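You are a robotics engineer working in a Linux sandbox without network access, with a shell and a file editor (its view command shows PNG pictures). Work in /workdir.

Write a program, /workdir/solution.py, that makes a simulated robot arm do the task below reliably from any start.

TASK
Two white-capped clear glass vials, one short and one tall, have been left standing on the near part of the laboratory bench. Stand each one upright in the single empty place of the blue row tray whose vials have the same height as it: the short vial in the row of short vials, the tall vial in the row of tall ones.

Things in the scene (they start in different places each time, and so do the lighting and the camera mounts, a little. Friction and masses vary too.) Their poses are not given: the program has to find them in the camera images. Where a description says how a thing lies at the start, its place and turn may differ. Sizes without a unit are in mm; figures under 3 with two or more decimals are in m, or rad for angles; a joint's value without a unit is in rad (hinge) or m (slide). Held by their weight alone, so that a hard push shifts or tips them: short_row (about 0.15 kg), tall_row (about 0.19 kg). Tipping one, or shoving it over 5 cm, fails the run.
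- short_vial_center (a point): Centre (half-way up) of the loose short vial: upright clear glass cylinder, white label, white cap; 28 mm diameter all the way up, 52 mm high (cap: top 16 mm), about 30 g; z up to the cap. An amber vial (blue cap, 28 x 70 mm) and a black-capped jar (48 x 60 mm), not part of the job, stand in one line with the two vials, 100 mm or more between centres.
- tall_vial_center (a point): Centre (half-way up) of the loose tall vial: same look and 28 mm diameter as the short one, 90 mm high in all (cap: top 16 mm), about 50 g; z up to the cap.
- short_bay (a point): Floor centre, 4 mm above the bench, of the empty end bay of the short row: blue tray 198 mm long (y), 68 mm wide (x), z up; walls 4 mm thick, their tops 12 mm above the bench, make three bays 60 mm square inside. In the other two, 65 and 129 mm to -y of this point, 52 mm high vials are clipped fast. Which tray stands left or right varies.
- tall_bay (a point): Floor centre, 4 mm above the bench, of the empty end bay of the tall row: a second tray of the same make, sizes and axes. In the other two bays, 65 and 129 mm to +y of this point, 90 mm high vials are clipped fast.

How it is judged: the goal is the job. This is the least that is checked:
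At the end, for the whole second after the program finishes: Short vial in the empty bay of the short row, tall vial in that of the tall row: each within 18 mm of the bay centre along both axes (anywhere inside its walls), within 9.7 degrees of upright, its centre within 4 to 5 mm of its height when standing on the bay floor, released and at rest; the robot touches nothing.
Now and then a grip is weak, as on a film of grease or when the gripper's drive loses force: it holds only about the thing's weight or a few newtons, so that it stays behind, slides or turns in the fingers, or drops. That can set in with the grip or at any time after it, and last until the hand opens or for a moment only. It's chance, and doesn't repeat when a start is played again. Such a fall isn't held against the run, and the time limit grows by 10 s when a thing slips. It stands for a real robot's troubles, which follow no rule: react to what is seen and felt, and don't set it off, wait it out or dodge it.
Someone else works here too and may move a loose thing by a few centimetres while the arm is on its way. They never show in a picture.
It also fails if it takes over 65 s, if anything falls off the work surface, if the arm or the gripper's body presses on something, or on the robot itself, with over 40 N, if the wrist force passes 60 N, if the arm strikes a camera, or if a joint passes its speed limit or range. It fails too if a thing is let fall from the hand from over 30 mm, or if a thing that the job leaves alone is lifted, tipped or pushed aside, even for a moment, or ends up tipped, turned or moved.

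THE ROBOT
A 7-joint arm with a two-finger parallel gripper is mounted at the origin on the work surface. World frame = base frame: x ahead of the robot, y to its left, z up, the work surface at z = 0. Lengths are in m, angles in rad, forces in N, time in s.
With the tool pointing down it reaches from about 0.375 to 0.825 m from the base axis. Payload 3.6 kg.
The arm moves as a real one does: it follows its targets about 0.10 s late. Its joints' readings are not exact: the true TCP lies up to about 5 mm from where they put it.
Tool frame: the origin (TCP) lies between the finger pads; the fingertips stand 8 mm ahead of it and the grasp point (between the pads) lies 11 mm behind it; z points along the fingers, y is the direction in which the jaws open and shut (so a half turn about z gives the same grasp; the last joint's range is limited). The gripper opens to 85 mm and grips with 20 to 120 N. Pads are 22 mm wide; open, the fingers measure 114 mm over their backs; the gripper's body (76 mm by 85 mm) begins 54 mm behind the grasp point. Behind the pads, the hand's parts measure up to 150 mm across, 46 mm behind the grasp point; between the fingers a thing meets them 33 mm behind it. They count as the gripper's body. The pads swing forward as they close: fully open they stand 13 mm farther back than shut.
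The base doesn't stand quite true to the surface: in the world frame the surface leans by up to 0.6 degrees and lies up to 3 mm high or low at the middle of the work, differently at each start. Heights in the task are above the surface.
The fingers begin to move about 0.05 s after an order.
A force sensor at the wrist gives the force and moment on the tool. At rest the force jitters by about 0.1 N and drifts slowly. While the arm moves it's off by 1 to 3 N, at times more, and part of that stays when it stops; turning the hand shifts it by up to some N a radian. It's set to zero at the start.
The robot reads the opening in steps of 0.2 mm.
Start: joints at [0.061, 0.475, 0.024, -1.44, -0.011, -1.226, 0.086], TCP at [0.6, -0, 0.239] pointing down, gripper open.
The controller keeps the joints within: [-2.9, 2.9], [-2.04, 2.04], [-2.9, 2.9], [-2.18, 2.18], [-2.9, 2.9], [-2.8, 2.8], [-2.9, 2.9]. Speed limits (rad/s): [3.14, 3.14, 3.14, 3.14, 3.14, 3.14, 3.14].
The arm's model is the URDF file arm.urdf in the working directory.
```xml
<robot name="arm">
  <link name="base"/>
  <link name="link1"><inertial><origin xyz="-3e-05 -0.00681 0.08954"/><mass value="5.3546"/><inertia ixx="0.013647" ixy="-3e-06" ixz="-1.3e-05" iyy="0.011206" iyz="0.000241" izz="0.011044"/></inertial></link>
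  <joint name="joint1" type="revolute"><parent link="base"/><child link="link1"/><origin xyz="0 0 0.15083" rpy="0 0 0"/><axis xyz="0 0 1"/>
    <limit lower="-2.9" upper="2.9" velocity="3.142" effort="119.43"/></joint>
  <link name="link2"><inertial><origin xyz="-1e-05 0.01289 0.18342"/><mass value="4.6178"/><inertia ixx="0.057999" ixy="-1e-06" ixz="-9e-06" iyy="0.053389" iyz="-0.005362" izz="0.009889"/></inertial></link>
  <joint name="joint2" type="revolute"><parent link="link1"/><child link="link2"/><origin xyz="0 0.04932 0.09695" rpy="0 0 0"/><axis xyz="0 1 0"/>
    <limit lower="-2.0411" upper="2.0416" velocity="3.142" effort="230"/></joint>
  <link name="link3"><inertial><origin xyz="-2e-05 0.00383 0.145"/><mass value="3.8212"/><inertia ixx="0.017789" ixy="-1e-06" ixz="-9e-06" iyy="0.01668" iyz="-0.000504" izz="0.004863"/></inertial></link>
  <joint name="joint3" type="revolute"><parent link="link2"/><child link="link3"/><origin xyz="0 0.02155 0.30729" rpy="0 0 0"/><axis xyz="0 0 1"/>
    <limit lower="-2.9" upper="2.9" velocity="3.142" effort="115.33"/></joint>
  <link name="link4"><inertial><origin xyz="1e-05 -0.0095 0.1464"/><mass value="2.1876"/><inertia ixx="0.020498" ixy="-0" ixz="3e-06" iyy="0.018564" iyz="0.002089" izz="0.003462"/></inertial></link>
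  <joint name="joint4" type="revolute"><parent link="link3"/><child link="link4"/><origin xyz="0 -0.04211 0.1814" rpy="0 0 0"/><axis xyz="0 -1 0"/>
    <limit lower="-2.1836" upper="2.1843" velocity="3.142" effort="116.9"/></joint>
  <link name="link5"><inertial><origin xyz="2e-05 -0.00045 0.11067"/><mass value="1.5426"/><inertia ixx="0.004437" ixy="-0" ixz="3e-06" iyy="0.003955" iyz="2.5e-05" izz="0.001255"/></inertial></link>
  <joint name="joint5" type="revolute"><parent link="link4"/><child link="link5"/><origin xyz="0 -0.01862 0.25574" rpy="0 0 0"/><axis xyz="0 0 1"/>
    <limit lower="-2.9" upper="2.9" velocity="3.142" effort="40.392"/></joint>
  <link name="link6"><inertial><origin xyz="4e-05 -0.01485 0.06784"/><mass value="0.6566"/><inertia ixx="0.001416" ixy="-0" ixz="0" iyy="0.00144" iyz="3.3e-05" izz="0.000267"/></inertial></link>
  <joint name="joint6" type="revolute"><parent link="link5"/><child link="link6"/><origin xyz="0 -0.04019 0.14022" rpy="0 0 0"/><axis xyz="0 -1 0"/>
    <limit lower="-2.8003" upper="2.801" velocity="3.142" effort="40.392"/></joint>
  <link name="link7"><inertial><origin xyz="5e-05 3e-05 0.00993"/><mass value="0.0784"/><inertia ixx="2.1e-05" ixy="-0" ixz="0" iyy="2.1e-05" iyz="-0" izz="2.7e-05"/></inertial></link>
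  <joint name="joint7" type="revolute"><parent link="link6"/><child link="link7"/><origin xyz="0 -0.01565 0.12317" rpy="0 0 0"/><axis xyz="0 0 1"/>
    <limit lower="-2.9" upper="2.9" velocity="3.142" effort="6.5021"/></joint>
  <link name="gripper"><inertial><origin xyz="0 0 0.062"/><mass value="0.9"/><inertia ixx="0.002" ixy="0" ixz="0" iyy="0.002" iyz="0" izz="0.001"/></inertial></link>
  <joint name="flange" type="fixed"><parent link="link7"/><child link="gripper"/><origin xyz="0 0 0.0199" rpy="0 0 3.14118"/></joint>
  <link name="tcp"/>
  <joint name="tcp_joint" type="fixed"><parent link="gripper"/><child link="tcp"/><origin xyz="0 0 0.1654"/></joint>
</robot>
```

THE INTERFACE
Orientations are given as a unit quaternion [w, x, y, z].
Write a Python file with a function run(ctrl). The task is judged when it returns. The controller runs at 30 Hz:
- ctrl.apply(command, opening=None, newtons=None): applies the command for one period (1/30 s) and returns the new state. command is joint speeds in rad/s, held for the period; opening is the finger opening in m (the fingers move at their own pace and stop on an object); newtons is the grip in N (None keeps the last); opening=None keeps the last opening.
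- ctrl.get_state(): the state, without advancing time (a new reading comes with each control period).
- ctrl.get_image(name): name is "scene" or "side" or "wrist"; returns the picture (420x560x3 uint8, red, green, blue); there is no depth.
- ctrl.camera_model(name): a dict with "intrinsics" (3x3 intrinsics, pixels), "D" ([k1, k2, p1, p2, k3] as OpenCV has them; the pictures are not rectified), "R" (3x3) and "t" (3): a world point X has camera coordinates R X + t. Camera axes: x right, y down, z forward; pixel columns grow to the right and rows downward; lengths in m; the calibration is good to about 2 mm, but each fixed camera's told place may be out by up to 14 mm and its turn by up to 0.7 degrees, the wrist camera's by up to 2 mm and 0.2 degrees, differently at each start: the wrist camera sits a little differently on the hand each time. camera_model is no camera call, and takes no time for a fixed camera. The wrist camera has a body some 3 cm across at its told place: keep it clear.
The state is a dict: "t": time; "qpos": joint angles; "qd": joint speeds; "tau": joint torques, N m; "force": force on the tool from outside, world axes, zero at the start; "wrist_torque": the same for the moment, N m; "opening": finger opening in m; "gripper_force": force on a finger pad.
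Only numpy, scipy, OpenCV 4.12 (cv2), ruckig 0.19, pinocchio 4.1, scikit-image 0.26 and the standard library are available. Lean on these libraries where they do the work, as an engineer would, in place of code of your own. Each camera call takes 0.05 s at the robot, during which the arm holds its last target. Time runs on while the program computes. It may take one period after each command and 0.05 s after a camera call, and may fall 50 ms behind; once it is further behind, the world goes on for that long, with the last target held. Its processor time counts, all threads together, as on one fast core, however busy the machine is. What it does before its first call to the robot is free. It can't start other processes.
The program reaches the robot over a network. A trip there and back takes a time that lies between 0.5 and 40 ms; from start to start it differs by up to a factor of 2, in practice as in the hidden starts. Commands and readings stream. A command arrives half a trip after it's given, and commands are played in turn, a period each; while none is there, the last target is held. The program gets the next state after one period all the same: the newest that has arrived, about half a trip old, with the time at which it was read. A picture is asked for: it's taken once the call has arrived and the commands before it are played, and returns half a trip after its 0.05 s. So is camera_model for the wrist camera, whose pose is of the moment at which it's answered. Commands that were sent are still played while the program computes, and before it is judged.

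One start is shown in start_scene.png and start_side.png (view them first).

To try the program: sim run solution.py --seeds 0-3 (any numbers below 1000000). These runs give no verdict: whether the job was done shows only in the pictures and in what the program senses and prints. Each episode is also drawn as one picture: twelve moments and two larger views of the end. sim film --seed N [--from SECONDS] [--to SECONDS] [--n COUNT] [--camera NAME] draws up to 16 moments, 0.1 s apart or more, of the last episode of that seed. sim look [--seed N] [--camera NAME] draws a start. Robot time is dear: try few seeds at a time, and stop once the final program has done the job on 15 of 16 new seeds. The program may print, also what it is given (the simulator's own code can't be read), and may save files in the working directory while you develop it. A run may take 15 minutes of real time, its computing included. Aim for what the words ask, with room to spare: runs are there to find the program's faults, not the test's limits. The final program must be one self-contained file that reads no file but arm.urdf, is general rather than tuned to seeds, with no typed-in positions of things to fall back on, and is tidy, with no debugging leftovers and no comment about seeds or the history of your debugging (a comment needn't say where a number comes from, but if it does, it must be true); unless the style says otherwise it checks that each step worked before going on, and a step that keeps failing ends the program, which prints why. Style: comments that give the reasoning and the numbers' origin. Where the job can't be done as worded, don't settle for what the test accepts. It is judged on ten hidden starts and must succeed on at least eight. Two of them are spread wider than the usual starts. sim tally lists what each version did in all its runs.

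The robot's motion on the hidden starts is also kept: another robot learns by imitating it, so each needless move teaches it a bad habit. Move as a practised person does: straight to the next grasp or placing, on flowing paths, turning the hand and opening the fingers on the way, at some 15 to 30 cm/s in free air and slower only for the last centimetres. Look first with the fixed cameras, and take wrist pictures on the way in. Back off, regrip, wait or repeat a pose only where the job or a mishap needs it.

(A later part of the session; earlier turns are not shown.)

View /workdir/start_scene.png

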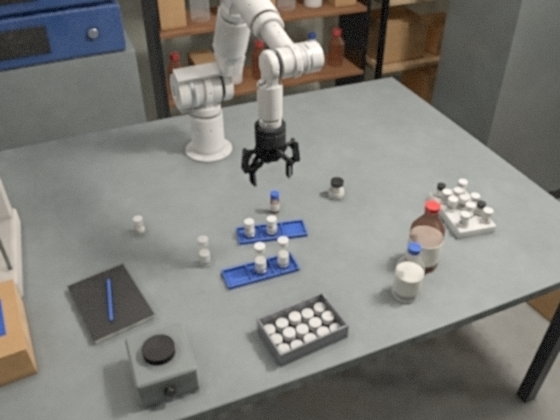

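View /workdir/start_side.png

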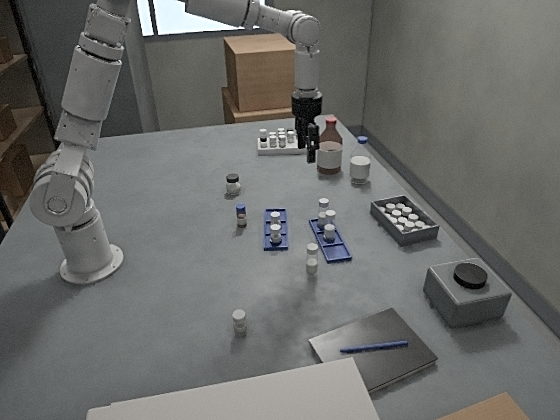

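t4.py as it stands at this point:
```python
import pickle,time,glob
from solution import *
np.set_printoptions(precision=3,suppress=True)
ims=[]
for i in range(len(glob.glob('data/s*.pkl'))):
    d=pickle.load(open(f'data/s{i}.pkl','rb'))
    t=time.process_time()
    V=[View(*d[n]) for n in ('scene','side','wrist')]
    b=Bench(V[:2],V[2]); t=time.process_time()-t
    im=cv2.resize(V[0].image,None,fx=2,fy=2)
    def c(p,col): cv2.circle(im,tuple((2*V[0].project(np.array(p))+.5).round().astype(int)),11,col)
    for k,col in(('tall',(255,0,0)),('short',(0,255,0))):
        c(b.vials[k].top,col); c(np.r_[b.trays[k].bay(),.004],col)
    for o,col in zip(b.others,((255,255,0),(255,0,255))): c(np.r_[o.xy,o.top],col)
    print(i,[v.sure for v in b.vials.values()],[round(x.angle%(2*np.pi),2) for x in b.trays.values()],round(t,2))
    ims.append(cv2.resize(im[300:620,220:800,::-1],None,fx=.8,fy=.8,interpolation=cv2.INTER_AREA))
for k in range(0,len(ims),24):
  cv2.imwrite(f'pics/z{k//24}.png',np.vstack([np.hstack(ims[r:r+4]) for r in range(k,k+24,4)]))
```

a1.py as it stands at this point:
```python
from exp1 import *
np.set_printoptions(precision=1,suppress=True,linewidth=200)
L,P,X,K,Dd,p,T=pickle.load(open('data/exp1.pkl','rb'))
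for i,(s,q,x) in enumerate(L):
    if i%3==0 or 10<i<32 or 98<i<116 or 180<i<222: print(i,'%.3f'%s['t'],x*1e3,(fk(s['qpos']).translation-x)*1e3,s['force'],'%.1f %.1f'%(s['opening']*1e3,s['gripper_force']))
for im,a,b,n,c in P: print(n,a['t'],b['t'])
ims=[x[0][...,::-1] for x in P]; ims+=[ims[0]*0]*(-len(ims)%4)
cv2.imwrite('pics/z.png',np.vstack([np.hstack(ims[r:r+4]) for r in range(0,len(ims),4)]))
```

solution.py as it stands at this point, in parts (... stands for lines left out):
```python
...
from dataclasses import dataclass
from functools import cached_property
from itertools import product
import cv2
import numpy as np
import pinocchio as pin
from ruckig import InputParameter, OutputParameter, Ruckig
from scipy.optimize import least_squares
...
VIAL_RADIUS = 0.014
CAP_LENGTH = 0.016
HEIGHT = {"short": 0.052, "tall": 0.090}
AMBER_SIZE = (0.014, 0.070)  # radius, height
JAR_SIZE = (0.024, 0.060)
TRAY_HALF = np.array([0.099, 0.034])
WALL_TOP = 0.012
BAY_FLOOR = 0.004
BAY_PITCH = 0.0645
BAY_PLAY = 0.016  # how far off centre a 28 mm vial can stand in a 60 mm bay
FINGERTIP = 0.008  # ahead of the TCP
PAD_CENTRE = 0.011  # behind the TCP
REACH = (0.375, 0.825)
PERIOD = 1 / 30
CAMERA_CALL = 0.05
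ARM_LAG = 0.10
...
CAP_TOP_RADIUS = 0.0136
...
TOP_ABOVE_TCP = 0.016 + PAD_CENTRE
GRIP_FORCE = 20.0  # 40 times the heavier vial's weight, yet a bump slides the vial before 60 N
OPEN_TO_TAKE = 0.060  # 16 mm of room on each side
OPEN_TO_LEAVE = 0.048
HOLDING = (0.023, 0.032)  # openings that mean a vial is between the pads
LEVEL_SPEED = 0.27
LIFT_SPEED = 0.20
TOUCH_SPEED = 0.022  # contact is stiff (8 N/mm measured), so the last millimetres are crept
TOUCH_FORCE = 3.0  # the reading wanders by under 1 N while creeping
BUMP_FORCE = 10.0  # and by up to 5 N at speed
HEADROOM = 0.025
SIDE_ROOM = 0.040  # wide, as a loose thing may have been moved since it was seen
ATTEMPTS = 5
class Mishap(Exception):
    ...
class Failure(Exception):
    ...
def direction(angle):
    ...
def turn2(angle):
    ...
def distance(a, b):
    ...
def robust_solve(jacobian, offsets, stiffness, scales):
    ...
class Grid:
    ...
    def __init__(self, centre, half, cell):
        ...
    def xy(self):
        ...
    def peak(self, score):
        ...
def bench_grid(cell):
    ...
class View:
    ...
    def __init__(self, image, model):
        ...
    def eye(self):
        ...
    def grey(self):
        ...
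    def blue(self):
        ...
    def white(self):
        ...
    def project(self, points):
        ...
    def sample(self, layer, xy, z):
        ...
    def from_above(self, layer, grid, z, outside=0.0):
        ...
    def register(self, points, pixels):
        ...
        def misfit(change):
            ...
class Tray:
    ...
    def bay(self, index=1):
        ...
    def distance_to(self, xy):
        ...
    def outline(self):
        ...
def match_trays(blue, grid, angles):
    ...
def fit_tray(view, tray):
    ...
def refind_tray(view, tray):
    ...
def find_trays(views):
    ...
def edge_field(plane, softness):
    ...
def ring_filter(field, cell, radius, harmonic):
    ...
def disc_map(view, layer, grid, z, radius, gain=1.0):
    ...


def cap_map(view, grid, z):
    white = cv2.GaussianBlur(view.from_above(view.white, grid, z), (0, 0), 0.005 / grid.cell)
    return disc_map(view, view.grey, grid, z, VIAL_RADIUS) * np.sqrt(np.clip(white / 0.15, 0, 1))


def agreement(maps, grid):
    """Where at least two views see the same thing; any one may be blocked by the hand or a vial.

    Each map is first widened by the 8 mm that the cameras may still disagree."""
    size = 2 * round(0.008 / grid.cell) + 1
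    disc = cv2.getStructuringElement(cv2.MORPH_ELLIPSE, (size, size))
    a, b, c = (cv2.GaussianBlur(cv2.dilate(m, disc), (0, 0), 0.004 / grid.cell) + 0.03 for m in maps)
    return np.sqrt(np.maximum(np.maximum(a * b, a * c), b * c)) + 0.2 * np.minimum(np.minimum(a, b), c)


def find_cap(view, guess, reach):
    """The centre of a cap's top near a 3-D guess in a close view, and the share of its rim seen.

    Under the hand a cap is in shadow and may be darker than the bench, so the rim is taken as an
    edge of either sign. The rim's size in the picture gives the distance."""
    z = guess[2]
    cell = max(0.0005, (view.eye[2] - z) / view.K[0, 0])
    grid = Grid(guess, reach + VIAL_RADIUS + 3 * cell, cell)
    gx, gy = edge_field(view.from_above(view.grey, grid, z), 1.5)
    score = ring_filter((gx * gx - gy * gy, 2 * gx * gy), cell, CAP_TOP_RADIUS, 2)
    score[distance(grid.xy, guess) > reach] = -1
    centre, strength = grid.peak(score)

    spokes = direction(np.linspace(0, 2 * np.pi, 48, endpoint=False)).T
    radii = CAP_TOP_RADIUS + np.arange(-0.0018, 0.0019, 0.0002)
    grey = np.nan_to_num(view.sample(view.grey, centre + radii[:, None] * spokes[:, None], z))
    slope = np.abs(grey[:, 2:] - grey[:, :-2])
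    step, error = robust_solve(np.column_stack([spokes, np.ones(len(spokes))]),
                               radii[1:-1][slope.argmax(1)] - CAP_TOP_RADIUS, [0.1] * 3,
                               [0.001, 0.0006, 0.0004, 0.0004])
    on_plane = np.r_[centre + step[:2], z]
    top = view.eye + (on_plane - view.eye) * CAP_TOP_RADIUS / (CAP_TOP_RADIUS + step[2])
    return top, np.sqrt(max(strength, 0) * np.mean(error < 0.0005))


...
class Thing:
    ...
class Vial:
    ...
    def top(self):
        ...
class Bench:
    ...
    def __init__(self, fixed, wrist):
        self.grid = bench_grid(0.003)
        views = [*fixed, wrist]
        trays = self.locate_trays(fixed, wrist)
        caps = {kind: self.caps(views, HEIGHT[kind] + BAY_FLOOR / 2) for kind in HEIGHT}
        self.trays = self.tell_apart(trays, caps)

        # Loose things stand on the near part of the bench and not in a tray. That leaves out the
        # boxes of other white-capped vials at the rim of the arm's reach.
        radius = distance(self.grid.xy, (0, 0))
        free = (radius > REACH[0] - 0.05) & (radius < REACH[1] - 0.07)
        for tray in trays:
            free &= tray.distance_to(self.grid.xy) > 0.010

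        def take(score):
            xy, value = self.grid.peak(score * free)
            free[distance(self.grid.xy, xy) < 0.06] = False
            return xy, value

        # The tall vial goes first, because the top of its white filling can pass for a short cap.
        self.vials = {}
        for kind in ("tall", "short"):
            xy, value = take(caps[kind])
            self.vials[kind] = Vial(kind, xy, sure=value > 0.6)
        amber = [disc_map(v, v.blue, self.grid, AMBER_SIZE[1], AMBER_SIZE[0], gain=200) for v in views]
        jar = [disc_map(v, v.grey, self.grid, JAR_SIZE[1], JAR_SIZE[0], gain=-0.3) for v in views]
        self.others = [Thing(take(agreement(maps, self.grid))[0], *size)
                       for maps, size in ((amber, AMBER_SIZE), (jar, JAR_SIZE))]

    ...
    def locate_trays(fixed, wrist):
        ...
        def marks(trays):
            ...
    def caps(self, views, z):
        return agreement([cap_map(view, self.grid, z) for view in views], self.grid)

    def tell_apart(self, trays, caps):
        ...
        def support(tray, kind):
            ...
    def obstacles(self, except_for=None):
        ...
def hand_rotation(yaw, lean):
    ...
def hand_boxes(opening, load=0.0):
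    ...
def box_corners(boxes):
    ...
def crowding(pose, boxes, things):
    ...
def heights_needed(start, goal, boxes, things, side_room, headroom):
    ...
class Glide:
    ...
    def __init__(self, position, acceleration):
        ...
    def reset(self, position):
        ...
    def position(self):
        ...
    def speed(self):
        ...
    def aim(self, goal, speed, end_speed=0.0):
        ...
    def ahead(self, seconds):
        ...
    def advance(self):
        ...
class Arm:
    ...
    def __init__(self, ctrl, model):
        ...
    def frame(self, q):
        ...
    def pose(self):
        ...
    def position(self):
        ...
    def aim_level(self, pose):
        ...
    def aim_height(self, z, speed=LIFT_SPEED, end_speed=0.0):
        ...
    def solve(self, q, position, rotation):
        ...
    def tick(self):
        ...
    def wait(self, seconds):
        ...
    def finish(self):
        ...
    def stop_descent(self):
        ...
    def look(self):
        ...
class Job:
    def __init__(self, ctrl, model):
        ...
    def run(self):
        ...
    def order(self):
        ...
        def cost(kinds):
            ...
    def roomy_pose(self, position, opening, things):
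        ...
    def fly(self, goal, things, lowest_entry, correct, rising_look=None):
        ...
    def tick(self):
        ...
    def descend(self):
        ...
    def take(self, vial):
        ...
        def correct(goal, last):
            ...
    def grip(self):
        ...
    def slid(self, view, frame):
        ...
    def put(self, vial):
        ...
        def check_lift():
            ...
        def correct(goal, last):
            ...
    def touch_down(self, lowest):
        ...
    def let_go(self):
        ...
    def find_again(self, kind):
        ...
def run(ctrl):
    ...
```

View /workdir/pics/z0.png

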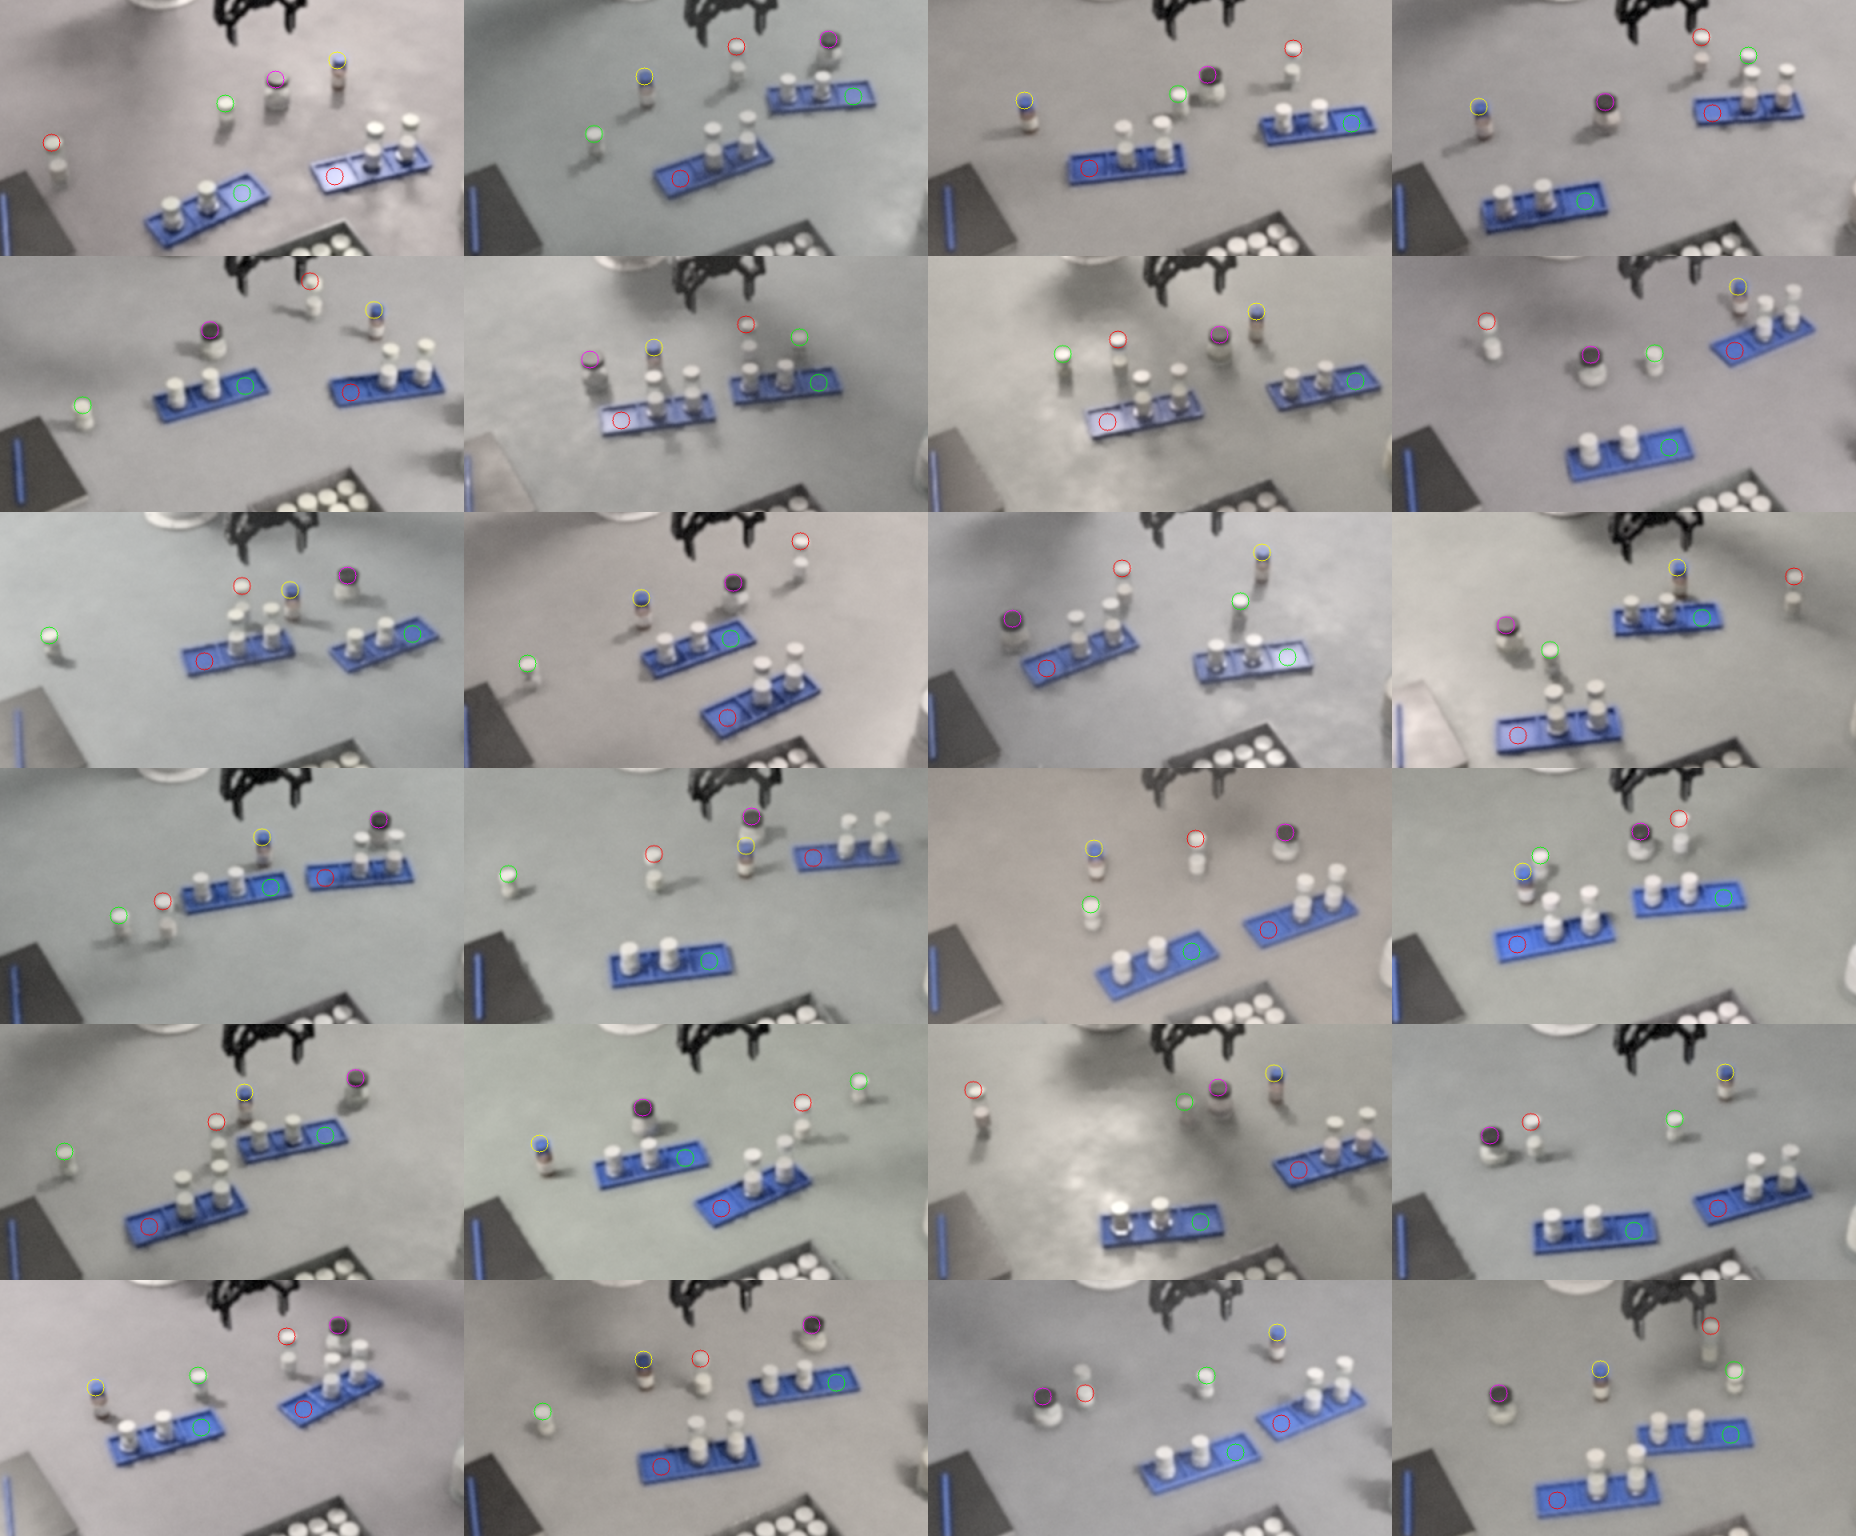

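```bash
cd /workdir; python - <<'E'
s=open('solution.py').read()
a=s.index("def agreement");b=s.index("def find_cap")
s=s[:a]+'''def agreement(views, maps, grid, z):
    """How well the views agree on a thing at height z: about 0.9 if all see it, 0.75 if one is
    blocked, and 0.5 for a chance crossing of two lines of sight that the third view denies."""
    size = 2 * round(0.008 / grid.cell) + 1  # the cameras may still disagree by 8 mm
    disc = cv2.getStructuringElement(cv2.MORPH_ELLIPSE, (size, size))
    votes = []
    for view, seen in zip(views, maps):
        vote = cv2.GaussianBlur(cv2.dilate(seen, disc), (0, 0), 0.004 / grid.cell) + 0.1
        # A view abstains behind the black hand and outside its picture.
        blocked = cv2.blur((view.from_above(view.grey, grid, z) < 65).astype(np.float32), (size, size)) > 0.2
        votes.append(np.where(blocked, np.maximum(vote, 0.45), vote))
    return np.prod(votes, axis=0) ** (1 / len(votes))


'''+s[b:]
s=s.replace("agreement([cap_map(view, self.grid, z) for view in views], self.grid)","agreement(views, [cap_map(view, self.grid, z) for view in views], self.grid, z)")
s=s.replace("agreement(maps, self.grid)","agreement(views, maps, self.grid, size[1])")
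s=s.replace("            xy, value = take(caps[kind])\n","            xy, value = take(caps[kind])\n            print(kind,xy,round(value,2),round(float((caps[kind]*free).max()),2),end=' ')\n")
open('solution.py','w').write(s)
E
python t4.py
cat > dev.py <<'E'
import sys,pickle,time,os,json,traceback
sys.path.insert(0,'/workdir')
import numpy as np
np.set_printoptions(precision=1,suppress=True)
import solution
CFG=json.load(open('/workdir/cfg.json'))
class Tap:
    def __init__(s,c): s.c=c;s.L=[];s.P=[];s.held=0;s.drop=None;s.grips=0
    def apply(s,v,opening=None,newtons=None):
        d=CFG.get('drop')
        if d is not None:
            s.held=s.held+1 if (opening==0 and s.L and s.L[-1][0]['gripper_force']>5) else 0
            if s.held==1: s.grips+=1
            if s.held==d and s.drop is None and s.grips==CFG.get('grip',1): s.drop=len(s.L); print('FORCED DROP',s.L[-1][0]['t'])
            if s.drop is not None and len(s.L)-s.drop<CFG.get('ticks',6): opening=CFG.get('gap',0.034)
        st=s.c.apply(v,opening=opening,newtons=newtons);s.L.append((st,np.array(v),opening));return st
    def get_state(s): return s.c.get_state()
    def camera_model(s,n): return s.c.camera_model(n)
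    def get_image(s,n):
        t=s.c.get_state();im=s.c.get_image(n);s.P.append((n,im,t));return im
def run(ctrl):
    tap=Tap(ctrl);views=[];jobs=[]
    init=solution.View.__init__
    def vi(s,*a): init(s,*a);views.append(s)
    solution.View.__init__=vi
    ji=solution.Job.__init__
    def j(s,*a): jobs.append(s);ji(s,*a)
    solution.Job.__init__=j
    try: solution.run(tap)
    except Exception: traceback.print_exc(file=sys.stdout)
    solution.View.__init__=init;solution.Job.__init__=ji
    name='data/run_%d.pkl'%(time.time_ns()//10**6%10**8);print(name,'end t=%.1f'%ctrl.get_state()['t'])
    end=[ctrl.get_image(n) for n in('scene','side')]
    b=jobs[0].bench
    pickle.dump(dict(L=tap.L,P=[(n,t) for n,_,t in tap.P],V=[(v.image,dict(intrinsics=v.K,D=v.D,R=v.R,t=v.t)) for v in views],end=end,
       trays={k:(t.centre,t.angle) for k,t in b.trays.items()},vials={k:v.xy for k,v in b.vials.items()},others=[o.xy for o in b.others]),open(name,'wb'))
E
echo '{}' > cfg.json; sim run dev.py --seeds 0-1
```

```text
tall [ 0.537 -0.339] 0.75 0.38 short [ 0.495 -0.03 ] 0.96 0.48 0 [True, True] [np.float64(1.79), np.float64(4.67)] 0.21
tall [0.42  0.078] 0.91 0.5 short [ 0.525 -0.219] 0.93 0.45 1 [True, True] [np.float64(1.33), np.float64(4.83)] 0.18
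tall [0.501 0.216] 0.97 0.56 short [ 0.504 -0.006] 0.97 0.48 2 [True, True] [np.float64(1.36), np.float64(4.49)] 0.19
tall [0.414 0.156] 0.74 0.43 short [0.45 0.24] 0.94 0.45 3 [True, True] [np.float64(1.46), np.float64(4.48)] 0.17
tall [0.396 0.153] 0.71 0.56 short [ 0.546 -0.312] 0.86 0.5 4 [True, True] [np.float64(1.61), np.float64(4.54)] 0.17
tall [0.468 0.096] 0.72 0.43 short [0.492 0.189] 0.74 0.45 5 [True, True] [np.float64(1.36), np.float64(4.55)] 0.18
tall [ 0.462 -0.087] 0.95 0.5 short [ 0.42 -0.18] 0.74 0.51 6 [True, True] [np.float64(1.51), np.float64(4.63)] 0.18
tall [ 0.351 -0.243] 0.77 0.46 short [0.513 0.012] 0.93 0.54 7 [True, True] [np.float64(1.44), np.float64(4.88)] 0.2
tall [ 0.444 -0.009] 0.92 0.61 short [ 0.411 -0.357] 0.9 0.46 8 [True, True] [np.float64(1.71), np.float64(4.65)] 0.25
tall [0.402 0.231] 0.74 0.4 short [ 0.522 -0.315] 0.91 0.48 9 [True, True] [np.float64(1.71), np.float64(4.92)] 0.22
tall [ 0.426 -0.06 ] 0.93 0.55 short [0.546 0.12 ] 0.95 0.47 10 [True, True] [np.float64(1.39), np.float64(4.89)] 0.23
tall [0.54  0.279] 0.91 0.46 short [ 0.54  -0.174] 0.91 0.42 11 [True, True] [np.float64(1.33), np.float64(4.53)] 0.21
tall [ 0.565 -0.174] 0.92 0.45 short [ 0.528 -0.246] 0.95 0.49 12 [True, True] [np.float64(1.45), np.float64(4.46)] 0.21
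tall [ 0.468 -0.108] 0.86 0.5 short [ 0.396 -0.36 ] 0.87 0.6 13 [True, True] [np.float64(1.41), np.float64(4.52)] 0.2
tall [0.501 0.048] 0.93 0.44 short [ 0.573 -0.168] 0.94 0.48 14 [True, True] [np.float64(1.75), np.float64(4.82)] 0.21
tall [0.438 0.117] 0.73 0.41 short [ 0.414 -0.144] 0.79 0.45 15 [True, True] [np.float64(1.34), np.float64(4.64)] 0.21
tall [ 0.513 -0.063] 0.9 0.4 short [ 0.453 -0.321] 0.92 0.45 16 [True, True] [np.float64(1.5), np.float64(4.76)] 0.21
tall [0.552 0.156] 0.91 0.46 short [0.486 0.306] 0.93 0.47 17 [True, True] [np.float64(1.49), np.float64(4.89)] 0.18
tall [ 0.324 -0.336] 0.79 0.57 short [0.444 0.027] 0.88 0.45 18 [True, True] [np.float64(1.36), np.float64(4.75)] 0.22
tall [ 0.468 -0.186] 0.78 0.42 short [0.495 0.072] 0.95 0.45 19 [True, True] [np.float64(1.34), np.float64(4.73)] 0.2
tall [0.468 0.105] 0.74 0.5 short [ 0.465 -0.066] 0.94 0.68 20 [True, True] [np.float64(1.58), np.float64(4.96)] 0.22
tall [ 0.495 -0.003] 0.85 0.43 short [ 0.474 -0.291] 0.92 0.46 21 [True, True] [np.float64(1.36), np.float64(4.52)] 0.19
tall [ 0.447 -0.168] 0.68 0.47 short [0.495 0.048] 0.95 0.52 22 [True, True] [np.float64(1.65), np.float64(4.88)] 0.22
tall [0.396 0.15 ] 0.65 0.59 short [0.492 0.165] 0.93 0.46 23 [True, True] [np.float64(1.37), np.float64(4.57)] 0.2
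seed 0: ran (12.37 s, 0.3 s of it while the program computed)
  peaks (forces smoothed over 0.04 s; joint_speed as a share of its limit): {'wrist_N': 10.36, 'joint_speed': 0.27}
  printed:
    tall [0.4 0.1] 0.91 0.5 short [ 0.5 -0.2] 0.93 0.45 cap False [ 53.2 -17.    0.9] 0.39
    cap True [-0.1  3.   0.5] 0.87
    took [421.4  80.5  63.8] [ 1.  -0.4  0.3] 0.2982440432971413 [-0.9  0.1  9.3]
    hand [ 0.2 -1.4 27.8] 0.65
    hand [-1.  -1.2 27.3] 0.68
    tray False [-1.4  0.8]
    hand [-2.4  0.1 25.9] 0.77
    tray True [0.9 0.6]
    put True -2.0993783203706595 [  0.4   0.4 -10.1] -59.701755956702854
    placed [-0.9  0.  -0.4] 0.83
    cap False [-2.7  1.7 -0.2] 0.85
    cap True [-1.7  1.1 -2.3] 0.85
    took [ 521.1 -216.2   22. ] [ 0.  -0.  -0.5] -59.701755956702854 [1.3 0.3 4.8]
    hand [-1.1 -1.5 28.6] 0.81
    hand [-1.9 -1.  27.7] 0.83
    tray False [-0.5  3.1]
    hand [-2.1 -0.8 27.2] 0.79
    tray True [1.3 0.3]
    put True 2.577821907521042 [ 0.6 -0.9 -5.4] -69.70175595670285
    placed [-0.3 -2.1  1.6] 0.86
    Both vials stand in their bays.
    data/run_15446273.pkl end t=11.0
seed 1: ran (11.23 s, 0.2 s of it while the program computed)
  peaks (forces smoothed over 0.04 s; joint_speed as a share of its limit): {'wrist_N': 7.94, 'joint_speed': 0.29}
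  printed:
    tall [ 0.5 -0.3] 0.75 0.38 short [ 0.5 -0. ] 0.96 0.48 cap False [0.5 2.2 0.6] 0.86
    cap True [-1.8  0.9 -3. ] 0.9
    took [494.5 -27.7  22.7] [ 0.4 -0.9  0.1] -19.946117111401126 [-0.2 -0.3  6.2]
    hand [ 0.4  0.3 27.6] 0.8
    hand [ 0.3  0.2 27.6] 0.82
    tray False [-1.5  0.1]
    hand [-0.2  0.3 26.8] 0.86
    tray True [ 2.6 -1.1]
    put True -2.381355922145747 [  1.    1.4 -10.4] -39.94611711140113
    placed [1.5 1.8 0.6] 0.89
    cap False [-1.6  3.2 -1.4] 0.87
    cap True [-1.8 -0.  -2.1] 0.84
    took [ 531.6 -340.9   59.3] [-2.5 -5.1 -0.3] -39.94611711140113 [0.7 1.5 5.1]
    hand [ 1.2 -0.3 20.3] 0.68
    tall vial: it slipped out of the fingers
    Stopped: lost.
    data/run_15457335.pkl end t=9.8
seed 0 drawn, picture: /workdir/pics/film_27_0.png
seed 1 drawn, picture: /workdir/pics/film_27_1.png
2 run
```

View /workdir/pics/film_27_0.png

```bash
cd /workdir; cat > show.py <<'E'
import sys,pickle
from solution import *
np.set_printoptions(precision=1,suppress=True,linewidth=200)
d=pickle.load(open(f'data/run_{sys.argv[1]}.pkl','rb'))
m=pin.buildModelFromUrdf('arm.urdf');D=m.createData();F=m.getFrameId('tcp')
def fk(q): pin.framesForwardKinematics(m,D,q);return D.oMf[F].copy()
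T=np.array([s['t'] for s,_,_ in d['L']]);X=np.array([fk(s['qpos']).translation for s,_,_ in d['L']])
if len(sys.argv)>2:
    for (s,v,o),x in zip(d['L'],X):
        if float(sys.argv[2])<s['t']<float(sys.argv[3]): print('%.2f'%s['t'],x*1e3,s['force'],'%.1f %.1f'%(s['opening']*1e3,s['gripper_force']),o)
ims=[v[0][...,::-1].copy() for v in d['V'][2:]][:23]+[e[...,::-1] for e in d['end'][:1]]; ims+=[ims[0]*0]*(-len(ims)%4)
o=np.vstack([np.hstack(ims[r:r+4]) for r in range(0,len(ims),4)]);o=cv2.resize(o,None,fx=.8,fy=.8,interpolation=cv2.INTER_AREA)
pl=np.full((360,o.shape[1],3),255,np.uint8);sx=o.shape[1]/(T[-1]+.1)
V=np.gradient(X,T,axis=0)
def line(y,c): cv2.polylines(pl,[np.c_[T*sx,350-y*1000].astype(np.int32)],False,c,1,cv2.LINE_AA)
line(np.linalg.norm(V,axis=1),(0,0,0));line(np.hypot(V[:,0],V[:,1]),(0,160,0));line(X[:,2],(255,0,0));line(np.array([s['opening'] for s,_,_ in d['L']]),(0,0,255))
for n,s in d['P']: cv2.line(pl,(int(s['t']*sx),0),(int(s['t']*sx),20),(0,0,0))
for t in range(int(T[-1])+1): cv2.putText(pl,str(t),(int(t*sx),358),0,.4,(0,0,0))
cv2.imwrite('pics/z.png',np.vstack([pl,o]))
E
python show.py 15457335 5.2 8
```

View /workdir/pics/z.png

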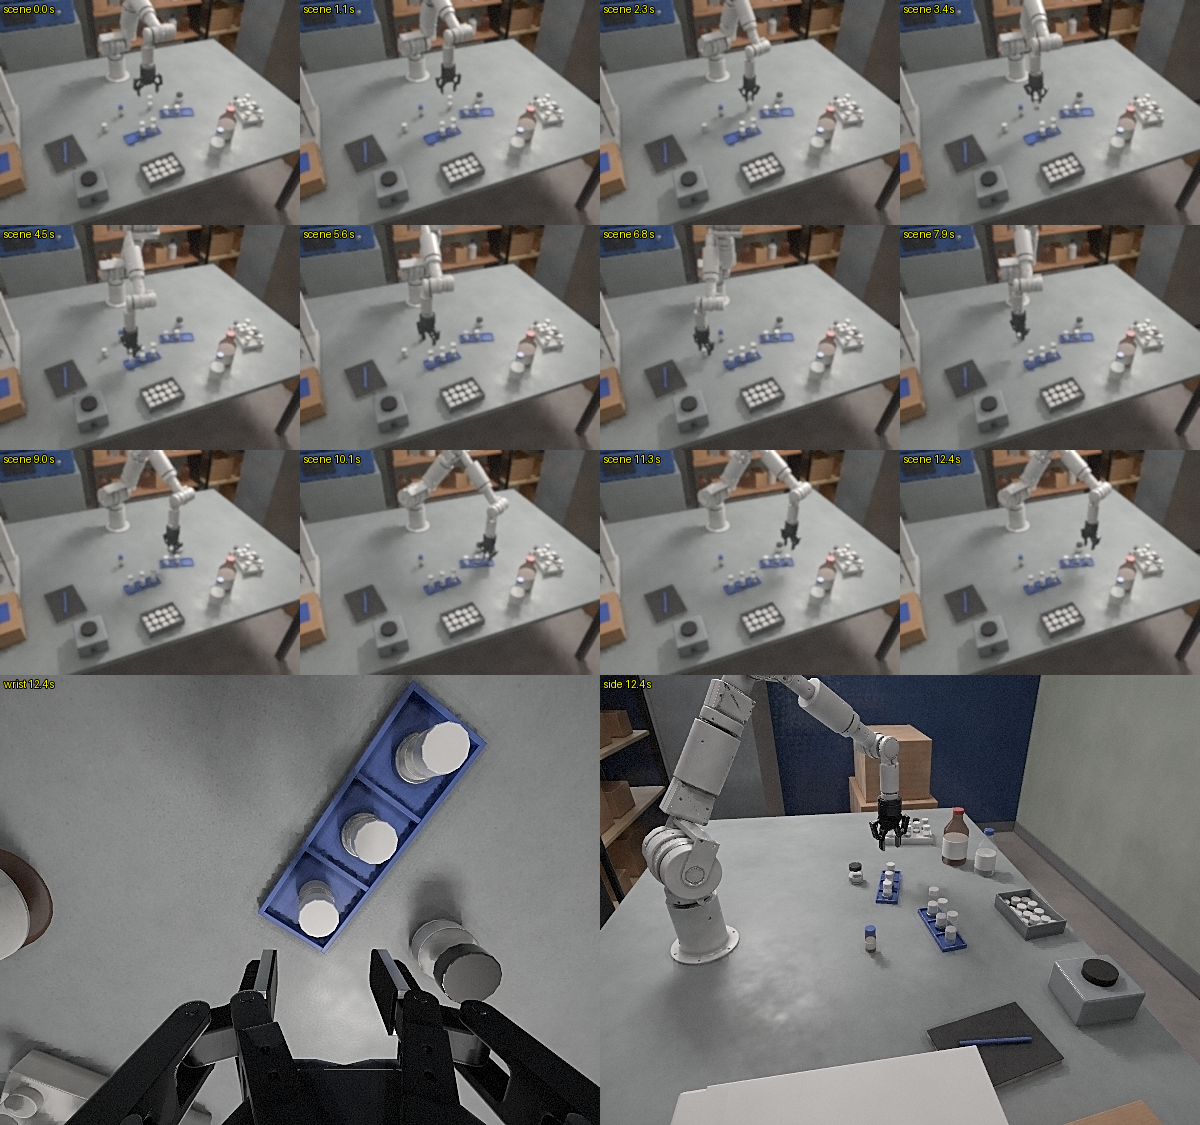

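```text
5.22 [668.2 -73.4 127.6] [0.1 2.2 1.6] 60.0 0.0 0.06
5.26 [665.6 -79.9 131. ] [0.2 1.6 0.3] 60.0 0.0 0.06
5.29 [661.7 -87.3 132.9] [-0.7 -0.   0.8] 60.0 0.0 0.06
5.33 [657.4 -95.2 133.8] [-1.2  0.   0.8] 60.0 0.0 0.06
5.36 [ 652.7 -103.4  134.1] [-0.4 -0.8  0.2] 60.0 0.0 0.06
5.39 [ 648.1 -111.7  134.1] [-1.4 -0.3 -1. ] 60.0 0.0 0.06
5.42 [ 644.4 -120.   134.1] [-0.5 -0.3 -0.8] 60.0 0.0 0.06
5.46 [ 640.8 -128.3  134.1] [-0.3 -0.  -0.1] 60.0 0.0 0.06
5.49 [ 637.1 -136.5  134.1] [-0.2  0.1 -0. ] 60.0 0.0 0.06
5.53 [ 633.4 -144.6  134.1] [ 0.  -0.1  0.6] 60.0 0.0 0.06
5.56 [ 629.8 -152.8  134. ] [ 0.6 -0.1  0.5] 60.0 0.0 0.06
5.59 [ 626.2 -160.9  134. ] [-0.3  0.7 -0.3] 60.0 0.0 0.06
5.62 [ 622.5 -169.   134. ] [-0.9  0.4  0.1] 60.0 0.0 0.06
5.66 [ 618.9 -177.1  134. ] [-0.  -0.  -0.1] 60.0 0.0 0.06
5.69 [ 615.3 -185.2  134. ] [-0.7 -0.2 -0.6] 60.0 0.0 0.06
5.72 [ 611.7 -193.2  134. ] [-0.6  0.4 -0.3] 60.0 0.0 0.06
5.76 [ 608.  -201.3  134. ] [-0.8  0.4 -0.3] 60.0 0.0 0.06
5.79 [ 604.4 -209.4  134. ] [-0.5  0.4 -0.4] 60.0 0.0 0.06
5.83 [ 600.8 -217.4  134. ] [-0.8  0.2 -0.2] 60.0 0.0 0.06
5.86 [ 597.2 -225.5  134. ] [-0.3 -0.2  0.2] 60.0 0.0 0.06
5.94 [ 588.2 -245.6  134. ] [-0.7 -0.1 -0.3] 60.0 0.0 0.06
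5.97 [ 584.7 -253.7  134. ] [-1.8 -1.7 -0.6] 60.0 0.0 0.06
6.01 [ 581.3 -259.8  134.1] [-3.1 -0.9  1.1] 60.0 0.0 0.06
6.04 [ 579.5 -264.1  133.9] [ 1.9  4.5 -0.1] 60.0 0.0 0.06
6.08 [ 577.4 -269.2  133.7] [0.6 1.1 0.4] 60.0 0.0 0.06
6.11 [ 574.8 -274.2  133.7] [-0.3  1.4 -0.1] 60.0 0.0 0.06
6.14 [ 571.6 -280.5  133.7] [1.1 2.8 0.2] 60.0 0.0 0.06
6.17 [ 567.3 -289.   133.7] [-0.7 -0.2  0.1] 60.0 0.0 0.06
6.21 [ 562.9 -297.6  133.7] [-0.5  0.1  0.5] 60.0 0.0 0.06
6.24 [ 558.3 -306.1  133.7] [-0.6  0.6  0.7] 60.0 0.0 0.06
6.28 [ 553.5 -314.6  133.7] [-0.4 -0.   0.3] 60.0 0.0 0.06
6.31 [ 548.7 -323.   133.8] [-0.9 -1.9 -0.4] 60.0 0.0 0.06
6.34 [ 544.  -330.7  134. ] [-2.7 -3.9 -0.7] 60.0 0.0 0.06
6.38 [ 540.4 -335.2  134. ] [-2.4 -2.4  0.3] 60.0 0.0 0.06
6.41 [ 537.7 -337.3  133.6] [-0.9 -0.9  1. ] 60.0 0.0 0.06
6.44 [ 536.  -338.1  132.6] [-1.5 -0.5  0.4] 60.0 0.0 0.06
6.53 [ 536.6 -336.9  129.7] [-0.4 -0.   0.4] 60.0 0.0 0.06
6.56 [ 537.3 -336.6  128.4] [-0.3  0.4  1.6] 60.0 0.0 0.06
6.59 [ 537.9 -336.2  125.4] [-0.3 -0.3  1.6] 60.0 0.0 0.06
6.62 [ 538.  -335.7  120.7] [ 0.2 -0.2  1.1] 60.0 0.0 0.06
6.66 [ 537.8 -334.8  114.7] [-0.7 -0.6  0.3] 60.0 0.0 0.06
6.69 [ 537.3 -333.9  108.3] [-1.2 -0.6  0.9] 60.0 0.0 0.06
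6.72 [ 537.2 -333.2  101.8] [-0.7 -0.7  0.5] 60.0 0.0 0.06
6.76 [ 537.1 -332.7   95.2] [-0.3 -0.2  0.5] 60.0 0.0 0.06
6.79 [ 537.1 -332.3   88.6] [-0.8  0.1 -0.9] 60.0 0.0 0.06
6.83 [ 537.1 -332.    82.2] [-0.7  0.3 -1.2] 60.0 0.0 0.06
6.86 [ 536.9 -331.7   76.3] [ 0.2  1.  -0.8] 60.0 0.0 0.06
6.89 [ 536.5 -331.9   71.2] [-0.3 -0.2 -1.1] 60.0 0.0 0.06
6.92 [ 536.  -332.4   67.2] [-0.8  0.5 -1. ] 60.0 0.0 0.06
6.96 [ 535.5 -333.1   64.3] [-1.   0.5 -0.6] 60.0 0.0 0.06
6.99 [ 535.  -333.9   62.4] [-0.3  0.  -0.7] 60.0 0.0 0.0
7.03 [ 534.6 -334.9   61.3] [-0.4 -0.1 -0.2] 58.6 0.0 0.0
7.06 [ 534.1 -335.9   60.7] [-0.3 -0.2 -0.5] 54.1 0.0 0.0
7.09 [ 533.7 -336.8   60.2] [-0.5 -0.  -0.2] 49.3 0.0 0.0
7.12 [ 533.1 -337.8   59.9] [-0.7  0.2  0.3] 44.3 0.0 0.0
7.16 [ 532.5 -338.8   59.6] [-0.7  0.5 -0.3] 39.2 0.0 0.0
7.19 [ 531.8 -339.7   59.4] [-0.6  0.4 -0. ] 34.2 0.2 0.0
7.22 [ 531.2 -340.7   59.3] [-0.4 -0.2 -0.3] 29.2 0.0 0.0
7.26 [ 531.1 -341.5   59.4] [-0.7 -1.   0.1] 27.4 19.7 0.0
7.29 [ 531.6 -340.9   59.3] [0.7 1.5 5.1] 27.4 20.4 0.0
7.33 [ 531.8 -340.2   59.3] [-0.6  0.1  3.2] 27.4 20.0 0.0
7.36 [ 532.  -339.6   59.3] [-1.  -0.5  3.3] 27.4 20.1 0.0
7.39 [ 532.2 -339.2   59.3] [-0.9 -0.9  4. ] 27.4 20.2 0.0
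7.42 [ 532.4 -339.    59.3] [-1.1 -0.5  3.6] 27.4 20.2 0.0
7.46 [ 532.4 -338.6   59.2] [-0.7 -0.8  2.1] 27.4 20.0 0.0
7.49 [ 532.3 -338.2   59.4] [ 1.1 -1.  -1.6] 27.4 19.8 0.0
7.53 [ 530.9 -336.9   60.6] [-1.1 -0.7 -2.4] 27.7 6.4 0.0
7.56 [ 529.3 -335.1   63.8] [-1.6 -0.7 -2.4] 27.9 3.7 0.0
7.59 [ 530.1 -333.7   68.8] [-1.7 -0.6 -1.9] 27.9 2.8 0.0
7.62 [ 532.5 -332.    74.9] [-1.5 -1.1 -0.9] 27.9 2.4 0.0
7.72 [ 540.6 -324.3   90.6] [-0.2 -0.3  1.7] 27.7 1.1 0.0
7.75 [ 543.2 -321.2   94.1] [-0.5 -0.9 -0.1] 27.2 1.4 0.0
7.78 [ 545.1 -317.8   98.2] [-0.3 -1.  -0.5] 22.9 0.0 0.0
7.82 [ 546.4 -314.2  103.4] [-1.3  0.2  0.5] 17.5 0.0 0.06
7.85 [ 547.5 -310.6  109.6] [-1.8 -1.5 -0.5] 16.2 0.0 0.06
7.88 [ 549.  -305.   116.3] [-1.3 -1.5 -0.3] 20.7 0.0 0.06
7.92 [ 551.6 -297.3  123. ] [-2.  -2.3  0.9] 25.6 0.0 0.06
7.95 [ 555.1 -287.5  129.5] [1.1 1.3 0.9] 30.6 0.0 0.06
7.98 [ 557.8 -277.9  136.2] [-0.6  0.9  0.1] 35.6 0.0 0.06
```

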